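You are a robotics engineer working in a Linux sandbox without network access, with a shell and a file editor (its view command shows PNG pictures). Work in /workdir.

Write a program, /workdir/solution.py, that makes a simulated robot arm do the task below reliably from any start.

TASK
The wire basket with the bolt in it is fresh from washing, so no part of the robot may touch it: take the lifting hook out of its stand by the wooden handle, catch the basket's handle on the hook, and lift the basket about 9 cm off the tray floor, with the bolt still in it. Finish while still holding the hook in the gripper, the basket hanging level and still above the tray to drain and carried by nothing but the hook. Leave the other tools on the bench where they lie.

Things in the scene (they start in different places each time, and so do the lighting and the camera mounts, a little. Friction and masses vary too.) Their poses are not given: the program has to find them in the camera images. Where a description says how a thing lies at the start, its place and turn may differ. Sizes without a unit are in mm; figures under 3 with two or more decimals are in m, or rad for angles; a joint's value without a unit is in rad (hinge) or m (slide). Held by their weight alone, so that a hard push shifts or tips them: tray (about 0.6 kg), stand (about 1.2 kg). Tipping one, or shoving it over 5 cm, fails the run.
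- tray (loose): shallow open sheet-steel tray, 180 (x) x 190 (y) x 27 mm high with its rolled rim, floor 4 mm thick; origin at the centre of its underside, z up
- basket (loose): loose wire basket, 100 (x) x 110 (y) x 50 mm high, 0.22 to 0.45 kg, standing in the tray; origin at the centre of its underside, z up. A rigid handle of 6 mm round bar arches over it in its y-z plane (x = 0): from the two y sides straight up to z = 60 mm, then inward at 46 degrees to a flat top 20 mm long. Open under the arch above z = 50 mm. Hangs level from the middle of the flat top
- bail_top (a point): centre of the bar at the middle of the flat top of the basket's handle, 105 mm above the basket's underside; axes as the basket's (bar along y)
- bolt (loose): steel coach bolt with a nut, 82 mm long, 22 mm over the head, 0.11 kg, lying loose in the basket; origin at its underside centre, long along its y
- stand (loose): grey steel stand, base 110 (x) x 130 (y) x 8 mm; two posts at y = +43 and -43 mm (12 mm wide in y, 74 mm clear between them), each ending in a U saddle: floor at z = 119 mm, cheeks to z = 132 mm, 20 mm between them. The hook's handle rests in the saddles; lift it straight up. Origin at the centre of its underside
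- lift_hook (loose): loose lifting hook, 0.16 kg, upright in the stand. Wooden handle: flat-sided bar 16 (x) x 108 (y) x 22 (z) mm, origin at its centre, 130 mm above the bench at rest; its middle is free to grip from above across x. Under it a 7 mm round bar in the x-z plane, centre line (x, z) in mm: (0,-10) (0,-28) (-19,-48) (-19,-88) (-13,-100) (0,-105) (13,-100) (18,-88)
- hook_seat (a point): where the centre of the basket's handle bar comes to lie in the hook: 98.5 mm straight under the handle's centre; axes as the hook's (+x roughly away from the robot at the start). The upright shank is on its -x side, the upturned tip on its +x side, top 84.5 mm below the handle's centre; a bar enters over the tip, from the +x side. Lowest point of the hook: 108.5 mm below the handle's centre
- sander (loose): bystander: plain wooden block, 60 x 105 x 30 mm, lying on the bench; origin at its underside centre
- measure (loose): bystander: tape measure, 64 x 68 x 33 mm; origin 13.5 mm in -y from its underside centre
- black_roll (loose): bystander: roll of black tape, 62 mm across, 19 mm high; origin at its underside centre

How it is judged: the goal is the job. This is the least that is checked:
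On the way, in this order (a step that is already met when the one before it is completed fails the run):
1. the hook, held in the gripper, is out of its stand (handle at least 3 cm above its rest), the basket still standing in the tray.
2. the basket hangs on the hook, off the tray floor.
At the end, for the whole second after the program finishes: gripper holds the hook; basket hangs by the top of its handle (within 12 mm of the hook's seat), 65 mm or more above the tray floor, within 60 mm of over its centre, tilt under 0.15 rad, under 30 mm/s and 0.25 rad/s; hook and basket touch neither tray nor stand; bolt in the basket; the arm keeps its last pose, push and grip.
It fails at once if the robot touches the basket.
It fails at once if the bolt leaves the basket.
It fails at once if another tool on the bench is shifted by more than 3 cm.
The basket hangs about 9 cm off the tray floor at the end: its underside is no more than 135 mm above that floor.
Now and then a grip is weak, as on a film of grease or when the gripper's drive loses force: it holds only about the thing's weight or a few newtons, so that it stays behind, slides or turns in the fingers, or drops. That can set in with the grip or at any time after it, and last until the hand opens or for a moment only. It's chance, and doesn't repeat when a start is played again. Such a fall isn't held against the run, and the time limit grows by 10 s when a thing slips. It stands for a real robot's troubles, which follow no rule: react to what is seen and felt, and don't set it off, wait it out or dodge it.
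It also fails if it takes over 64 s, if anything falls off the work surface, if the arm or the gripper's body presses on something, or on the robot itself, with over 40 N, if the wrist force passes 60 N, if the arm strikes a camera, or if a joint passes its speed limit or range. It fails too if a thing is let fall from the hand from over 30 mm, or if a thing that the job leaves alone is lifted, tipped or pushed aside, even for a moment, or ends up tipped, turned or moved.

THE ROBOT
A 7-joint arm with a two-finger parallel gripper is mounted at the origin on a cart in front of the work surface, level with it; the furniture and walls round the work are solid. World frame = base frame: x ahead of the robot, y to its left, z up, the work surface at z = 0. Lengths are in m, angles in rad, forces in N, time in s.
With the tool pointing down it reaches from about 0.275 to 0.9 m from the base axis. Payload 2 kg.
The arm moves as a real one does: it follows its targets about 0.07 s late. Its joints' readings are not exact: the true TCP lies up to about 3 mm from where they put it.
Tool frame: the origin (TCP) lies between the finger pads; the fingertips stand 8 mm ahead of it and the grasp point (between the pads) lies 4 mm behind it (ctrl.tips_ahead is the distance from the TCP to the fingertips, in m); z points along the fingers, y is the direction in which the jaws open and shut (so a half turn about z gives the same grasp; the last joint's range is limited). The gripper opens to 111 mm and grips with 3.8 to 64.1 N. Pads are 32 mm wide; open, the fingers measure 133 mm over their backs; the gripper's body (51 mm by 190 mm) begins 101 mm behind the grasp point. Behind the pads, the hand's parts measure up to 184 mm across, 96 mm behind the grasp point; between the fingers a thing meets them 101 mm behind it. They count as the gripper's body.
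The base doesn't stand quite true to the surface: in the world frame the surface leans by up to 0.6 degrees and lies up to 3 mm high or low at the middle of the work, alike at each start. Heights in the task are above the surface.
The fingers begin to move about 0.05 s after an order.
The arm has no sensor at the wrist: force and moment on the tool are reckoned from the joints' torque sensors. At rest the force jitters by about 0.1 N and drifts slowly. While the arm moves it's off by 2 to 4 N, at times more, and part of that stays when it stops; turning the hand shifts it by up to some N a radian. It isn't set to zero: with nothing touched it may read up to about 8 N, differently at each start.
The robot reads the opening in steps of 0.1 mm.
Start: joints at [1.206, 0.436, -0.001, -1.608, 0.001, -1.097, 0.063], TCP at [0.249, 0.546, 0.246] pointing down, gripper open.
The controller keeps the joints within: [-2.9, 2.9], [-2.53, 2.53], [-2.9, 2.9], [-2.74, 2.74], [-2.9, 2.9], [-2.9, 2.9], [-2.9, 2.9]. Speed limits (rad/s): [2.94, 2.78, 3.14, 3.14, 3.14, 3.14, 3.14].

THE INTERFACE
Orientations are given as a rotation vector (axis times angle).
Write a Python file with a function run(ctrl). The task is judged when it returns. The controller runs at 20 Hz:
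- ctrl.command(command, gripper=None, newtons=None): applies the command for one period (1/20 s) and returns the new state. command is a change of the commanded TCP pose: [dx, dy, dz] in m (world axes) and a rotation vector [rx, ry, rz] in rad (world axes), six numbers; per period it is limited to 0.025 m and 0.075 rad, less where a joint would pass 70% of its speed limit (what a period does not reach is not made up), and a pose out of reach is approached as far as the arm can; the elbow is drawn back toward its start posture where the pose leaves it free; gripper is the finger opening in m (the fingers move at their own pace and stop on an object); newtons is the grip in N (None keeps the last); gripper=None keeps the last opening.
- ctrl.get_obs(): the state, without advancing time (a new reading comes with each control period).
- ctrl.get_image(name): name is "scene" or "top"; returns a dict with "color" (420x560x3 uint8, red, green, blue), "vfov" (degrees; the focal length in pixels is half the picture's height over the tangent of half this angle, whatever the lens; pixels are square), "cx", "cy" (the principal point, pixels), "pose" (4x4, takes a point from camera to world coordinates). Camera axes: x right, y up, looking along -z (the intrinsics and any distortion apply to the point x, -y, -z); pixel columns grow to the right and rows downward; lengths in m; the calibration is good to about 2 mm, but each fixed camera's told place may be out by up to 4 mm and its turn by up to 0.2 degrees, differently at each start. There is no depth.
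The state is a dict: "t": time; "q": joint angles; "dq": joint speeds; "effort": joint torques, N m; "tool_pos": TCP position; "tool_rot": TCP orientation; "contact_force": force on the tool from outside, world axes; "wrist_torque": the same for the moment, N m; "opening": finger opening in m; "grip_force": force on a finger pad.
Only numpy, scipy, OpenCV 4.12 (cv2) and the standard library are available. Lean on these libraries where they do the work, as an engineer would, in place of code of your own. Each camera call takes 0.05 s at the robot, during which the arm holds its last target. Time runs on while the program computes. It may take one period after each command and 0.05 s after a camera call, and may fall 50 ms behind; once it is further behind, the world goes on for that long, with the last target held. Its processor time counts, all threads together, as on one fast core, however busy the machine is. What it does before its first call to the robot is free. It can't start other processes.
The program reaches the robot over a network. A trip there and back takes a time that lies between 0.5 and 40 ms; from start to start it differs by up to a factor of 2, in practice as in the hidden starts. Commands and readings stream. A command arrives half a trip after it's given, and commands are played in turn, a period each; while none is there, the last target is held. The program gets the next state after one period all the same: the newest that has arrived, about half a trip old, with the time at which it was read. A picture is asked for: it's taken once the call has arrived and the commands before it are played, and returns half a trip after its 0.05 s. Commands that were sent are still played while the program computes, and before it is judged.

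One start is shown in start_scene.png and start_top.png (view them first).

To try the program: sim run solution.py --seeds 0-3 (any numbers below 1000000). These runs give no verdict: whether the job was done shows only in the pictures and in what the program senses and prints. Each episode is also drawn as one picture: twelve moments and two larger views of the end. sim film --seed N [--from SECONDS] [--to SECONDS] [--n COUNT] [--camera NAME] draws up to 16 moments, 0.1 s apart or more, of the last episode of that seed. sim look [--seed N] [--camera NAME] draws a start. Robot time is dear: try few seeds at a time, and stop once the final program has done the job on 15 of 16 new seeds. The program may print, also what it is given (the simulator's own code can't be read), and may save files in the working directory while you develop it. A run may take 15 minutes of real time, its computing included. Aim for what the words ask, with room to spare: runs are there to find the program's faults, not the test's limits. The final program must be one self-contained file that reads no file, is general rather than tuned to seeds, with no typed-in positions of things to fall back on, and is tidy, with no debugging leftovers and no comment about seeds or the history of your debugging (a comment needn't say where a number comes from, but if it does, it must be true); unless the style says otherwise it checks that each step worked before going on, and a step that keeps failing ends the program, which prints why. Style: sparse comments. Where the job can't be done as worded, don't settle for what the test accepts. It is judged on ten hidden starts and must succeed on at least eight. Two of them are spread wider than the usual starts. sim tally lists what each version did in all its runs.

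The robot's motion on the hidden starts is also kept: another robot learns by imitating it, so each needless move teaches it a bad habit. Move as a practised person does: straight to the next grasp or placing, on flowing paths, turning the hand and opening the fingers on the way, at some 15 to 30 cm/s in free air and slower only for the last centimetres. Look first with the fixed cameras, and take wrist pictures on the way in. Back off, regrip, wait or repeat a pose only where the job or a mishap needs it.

View /workdir/start_scene.png

View /workdir/start_top.png

```bash
cd /workdir; ls -la; sim --help; sim run --help; sim look --help; nproc; python3 -c "import cv2,scipy;print(cv2.__version__,scipy.__version__)"
```

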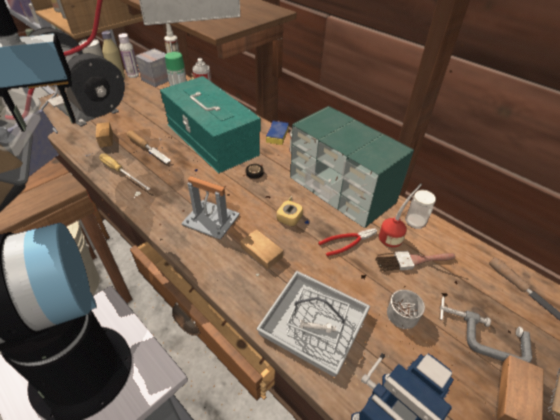

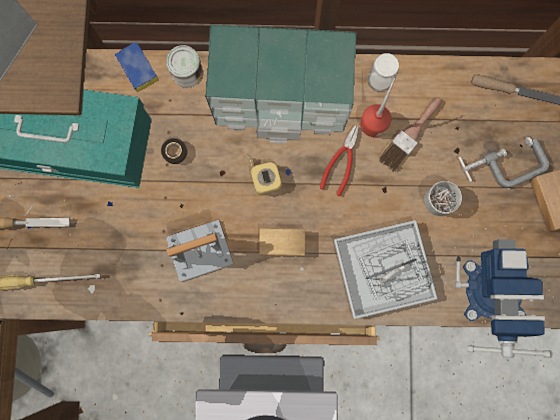

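```text
total 676
drwxr-xr-x  3 agent agent   4096 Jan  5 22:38 .
drwxr-xr-x 23 root  root    4096 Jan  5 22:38 ..
drwxr-xr-x  2 agent agent   4096 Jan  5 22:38 pics
-rw-r--r--  1 agent agent 336046 Jan  1  1970 start_scene.png
-rw-r--r--  1 agent agent 339353 Jan  1  1970 start_top.png
usage: sim [-h] {run,look,film,tally} ...

positional arguments:
  {run,look,film,tally}

options:
  -h, --help            show this help message and exit
usage: sim run [-h] [--seeds SEEDS] [--film] program

positional arguments:
  program

options:
  -h, --help     show this help message and exit
  --seeds SEEDS
  --film
usage: sim look [-h] [--seed SEED] [--camera CAMERA]

options:
  -h, --help       show this help message and exit
  --seed SEED
  --camera CAMERA
4
4.12.0 1.16.1
```

```bash
cd /workdir; mkdir -p data; cat > cap.py <<'E'
import numpy as np, pickle, time, os
def run(ctrl):
    o=ctrl.get_obs()
    d={n:ctrl.get_image(n) for n in ("scene","top")}
    d['top2']=ctrl.get_image('top'); d['scene2']=ctrl.get_image('scene')
    d['obs']=o
    k=int(abs(d['top']['pose'][0,3])*1e7)%100000
    print(k,o, ctrl.tips_ahead, [a for a in dir(ctrl) if a[0]!='_'])
    for n in ("scene","top"): print(n,{a:b for a,b in d[n].items() if a!='color'})
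    pickle.dump(d,open(f'data/c{k}.pkl','wb'))
E
time sim run cap.py --seeds 0-3; sim look --seed 4; ls pics data
```

```text
seed 0: ran (1.51 s)
  peaks (forces smoothed over 0.04 s; joint_speed as a share of its limit): {'wrist_N': 0.03, 'joint_speed': 0.0}
  printed:
    83049 {'t': 0.0, 'q': array([ 1.20639282e+00,  4.36972935e-01, -1.12739121e-03, -1.60822770e+00,
            7.19872165e-04, -1.09712353e+00,  6.30053340e-02]), 'dq': array([-1.11180742e-03, -4.47807742e-04, -7.27316323e-04,  2.77668899e-04,
            7.63998259e-04,  1.26410569e-03,  4.12829567e-05]), 'effort': array([  0.79078101, -42.18461576,  -1.90541335,  15.32751216,
            -0.45719271,  -1.0231726 ,  -0.17103828]), 'tool_pos': array([0.2493465 , 0.5456772 , 0.24604972]), 'tool_rot': array([ 2.64292774e+00,  1.69783423e+00, -1.07717634e-03]), 'contact_force': array([ 2.18695564,  2.96394476, -4.88554604]), 'wrist_torque': array([ 0.35004301, -0.54888107, -0.17768527]), 'grip_force': 0.0, 'opening': 0.11114199999999999} 0.008 ['MotionError', 'command', 'get_image', 'get_obs', 'tips_ahead']
    scene {'vfov': 57.10171088803479, 'cx': 279.5090566679639, 'cy': 213.32978931778837, 'pose': array([[ 0.71844588,  0.50503175, -0.47830791,  0.05099736],
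           [-0.69526536,  0.5006193 , -0.51573869, -0.54051188],
           [-0.02101425,  0.70308125,  0.71079895,  0.80548699],
           [ 0.        ,  0.        ,  0.        ,  1.        ]])}
    top {'vfov': 38.63062987155551, 'cx': 284.2271921093621, 'cy': 214.8495179884795, 'pose': array([[ 4.03218539e-03,  9.86664933e-01, -1.62714634e-01,
             3.38304964e-01],
           [-9.99991809e-01,  4.03557656e-03, -3.09686282e-04,
             2.90246981e-04],
           [ 3.51090768e-04,  1.62714550e-01,  9.86673123e-01,
             1.39886216e+00],
           [ 0.00000000e+00,  0.00000000e+00,  0.00000000e+00,
             1.00000000e+00]])}
seed 1: ran (1.51 s)
  peaks (forces smoothed over 0.04 s; joint_speed as a share of its limit): {'wrist_N': 0.03, 'joint_speed': 0.0}
  printed:
    5678 {'t': 0.0, 'q': array([ 1.20639620e+00,  4.36976031e-01, -1.13210229e-03, -1.60823106e+00,
            7.20826441e-04, -1.09711459e+00,  6.29986569e-02]), 'dq': array([-9.70925588e-04, -9.00183354e-05,  1.11076077e-03,  1.11111890e-03,
            8.84932172e-04,  5.32819002e-04,  3.17296141e-04]), 'effort': array([  1.35520669, -39.70597948,  -0.81873616,  17.00306542,
            -0.76194597,   0.65568405,  -0.20993504]), 'tool_pos': array([0.24934707, 0.54567768, 0.24604681]), 'tool_rot': array([ 2.64292366e+00,  1.69784159e+00, -1.07297076e-03]), 'contact_force': array([ 0.09896967, -3.70927886, -1.28364625]), 'wrist_torque': array([-0.17101302,  0.06217556, -0.21145539]), 'grip_force': 0.0, 'opening': 0.11114199999999999} 0.008 ['MotionError', 'command', 'get_image', 'get_obs', 'tips_ahead']
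    scene {'vfov': 57.10171088803479, 'cx': 279.5090566679639, 'cy': 213.32978931778837, 'pose': array([[ 7.22396930e-01,  4.87294324e-01, -4.90598529e-01,
             6.62823043e-02],
           [-6.91478302e-01,  5.08407314e-01, -5.13205379e-01,
            -5.22720489e-01],
           [-6.58188215e-04,  7.09976228e-01,  7.04225335e-01,
             8.10176113e-01],
           [ 0.00000000e+00,  0.00000000e+00,  0.00000000e+00,
             1.00000000e+00]])}
    top {'vfov': 38.63062987155551, 'cx': 284.2271921093621, 'cy': 214.8495179884795, 'pose': array([[-0.01924438,  0.99021303, -0.13823103,  0.34056785],
           [-0.99980929, -0.01860023,  0.00595031, -0.01114953],
           [ 0.00332095,  0.13831918,  0.99038214,  1.39595376],
           [ 0.        ,  0.        ,  0.        ,  1.        ]])}
seed 2: ran (1.51 s)
  peaks (forces smoothed over 0.04 s; joint_speed as a share of its limit): {'wrist_N': 0.03, 'joint_speed': 0.0}
  printed:
    49664 {'t': 0.0, 'q': array([ 1.20640074e+00,  4.36976147e-01, -1.12992962e-03, -1.60822802e+00,
            7.17151135e-04, -1.09711188e+00,  6.30009083e-02]), 'dq': array([ 4.52173632e-04,  2.94372730e-04,  6.47924721e-04, -4.24691153e-04,
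            7.66001656e-04,  4.12400033e-05,  1.94892556e-05]), 'effort': array([ 2.89706346e-01, -4.17185464e+01, -2.24098684e+00,  1.70002782e+01,
           -1.22980125e+00,  1.79459999e-03, -5.22343260e-02]), 'tool_pos': array([0.24934554, 0.54568157, 0.24604793]), 'tool_rot': array([ 2.64291983e+00,  1.69785023e+00, -1.06364492e-03]), 'contact_force': array([-0.17459356, -0.68693735, -4.42781021]), 'wrist_torque': array([ 0.20353163,  0.2867464 , -0.05406486]), 'grip_force': 0.0, 'opening': 0.11114199999999999} 0.008 ['MotionError', 'command', 'get_image', 'get_obs', 'tips_ahead']
    scene {'vfov': 57.10171088803479, 'cx': 279.5090566679639, 'cy': 213.32978931778837, 'pose': array([[ 0.72753249,  0.48656083, -0.48368899,  0.04692561],
           [-0.68605503,  0.52108578, -0.50773823, -0.54244439],
           [ 0.00499792,  0.70123332,  0.71291433,  0.81603999],
           [ 0.        ,  0.        ,  0.        ,  1.        ]])}
    top {'vfov': 38.63062987155551, 'cx': 284.2271921093621, 'cy': 214.8495179884795, 'pose': array([[-0.02878517,  0.98708949, -0.1575619 ,  0.32496644],
           [-0.99954584, -0.02983051, -0.00427315, -0.01777069],
           [-0.00891814,  0.15736734,  0.98749987,  1.42250491],
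           [ 0.        ,  0.        ,  0.        ,  1.        ]])}
seed 3: ran (1.51 s)
  peaks (forces smoothed over 0.04 s; joint_speed as a share of its limit): {'wrist_N': 0.03, 'joint_speed': 0.0}
  printed:
    4703 {'t': 0.0, 'q': array([ 1.20639747e+00,  4.36975539e-01, -1.13330366e-03, -1.60822840e+00,
            7.25373022e-04, -1.09711637e+00,  6.30019735e-02]), 'dq': array([-5.07158765e-05,  4.84514209e-04, -1.19556348e-04, -2.00377734e-04,
            2.99245966e-04, -7.84661614e-04, -1.06147513e-04]), 'effort': array([ 9.70974348e-01, -3.85208095e+01, -1.35739049e+00,  1.41990843e+01,
           -3.81371614e-01, -2.86129276e-01, -3.52756428e-02]), 'tool_pos': array([0.24934592, 0.54567882, 0.24604797]), 'tool_rot': array([ 2.64293117e+00,  1.69783669e+00, -1.07452172e-03]), 'contact_force': array([1.66765801, 0.58068517, 1.30304232]), 'wrist_torque': array([ 0.07757065, -0.14245543, -0.04408377]), 'grip_force': 0.0, 'opening': 0.11114199999999999} 0.008 ['MotionError', 'command', 'get_image', 'get_obs', 'tips_ahead']
    scene {'vfov': 57.10171088803479, 'cx': 279.5090566679639, 'cy': 213.32978931778837, 'pose': array([[ 0.75369372,  0.4522477 , -0.47688342,  0.05580909],
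           [-0.65687664,  0.54200289, -0.52416214, -0.53122822],
           [ 0.02142107,  0.70831129,  0.70557512,  0.82022174],
           [ 0.        ,  0.        ,  0.        ,  1.        ]])}
    top {'vfov': 38.63062987155551, 'cx': 284.2271921093621, 'cy': 214.8495179884795, 'pose': array([[-0.01244082,  0.98927727, -0.14551875,  0.34047035],
           [-0.99989339, -0.01342057, -0.00575303, -0.01831209],
           [-0.00764428,  0.14543167,  0.98933877,  1.41791259],
           [ 0.        ,  0.        ,  0.        ,  1.        ]])}
4 run
picture: /workdir/pics/look_1.png
data:
c4703.pkl
c49664.pkl
c5678.pkl
c83049.pkl

pics:
look_1.png

real	0m6.649s
user	0m0.017s
sys	0m0.004s
```

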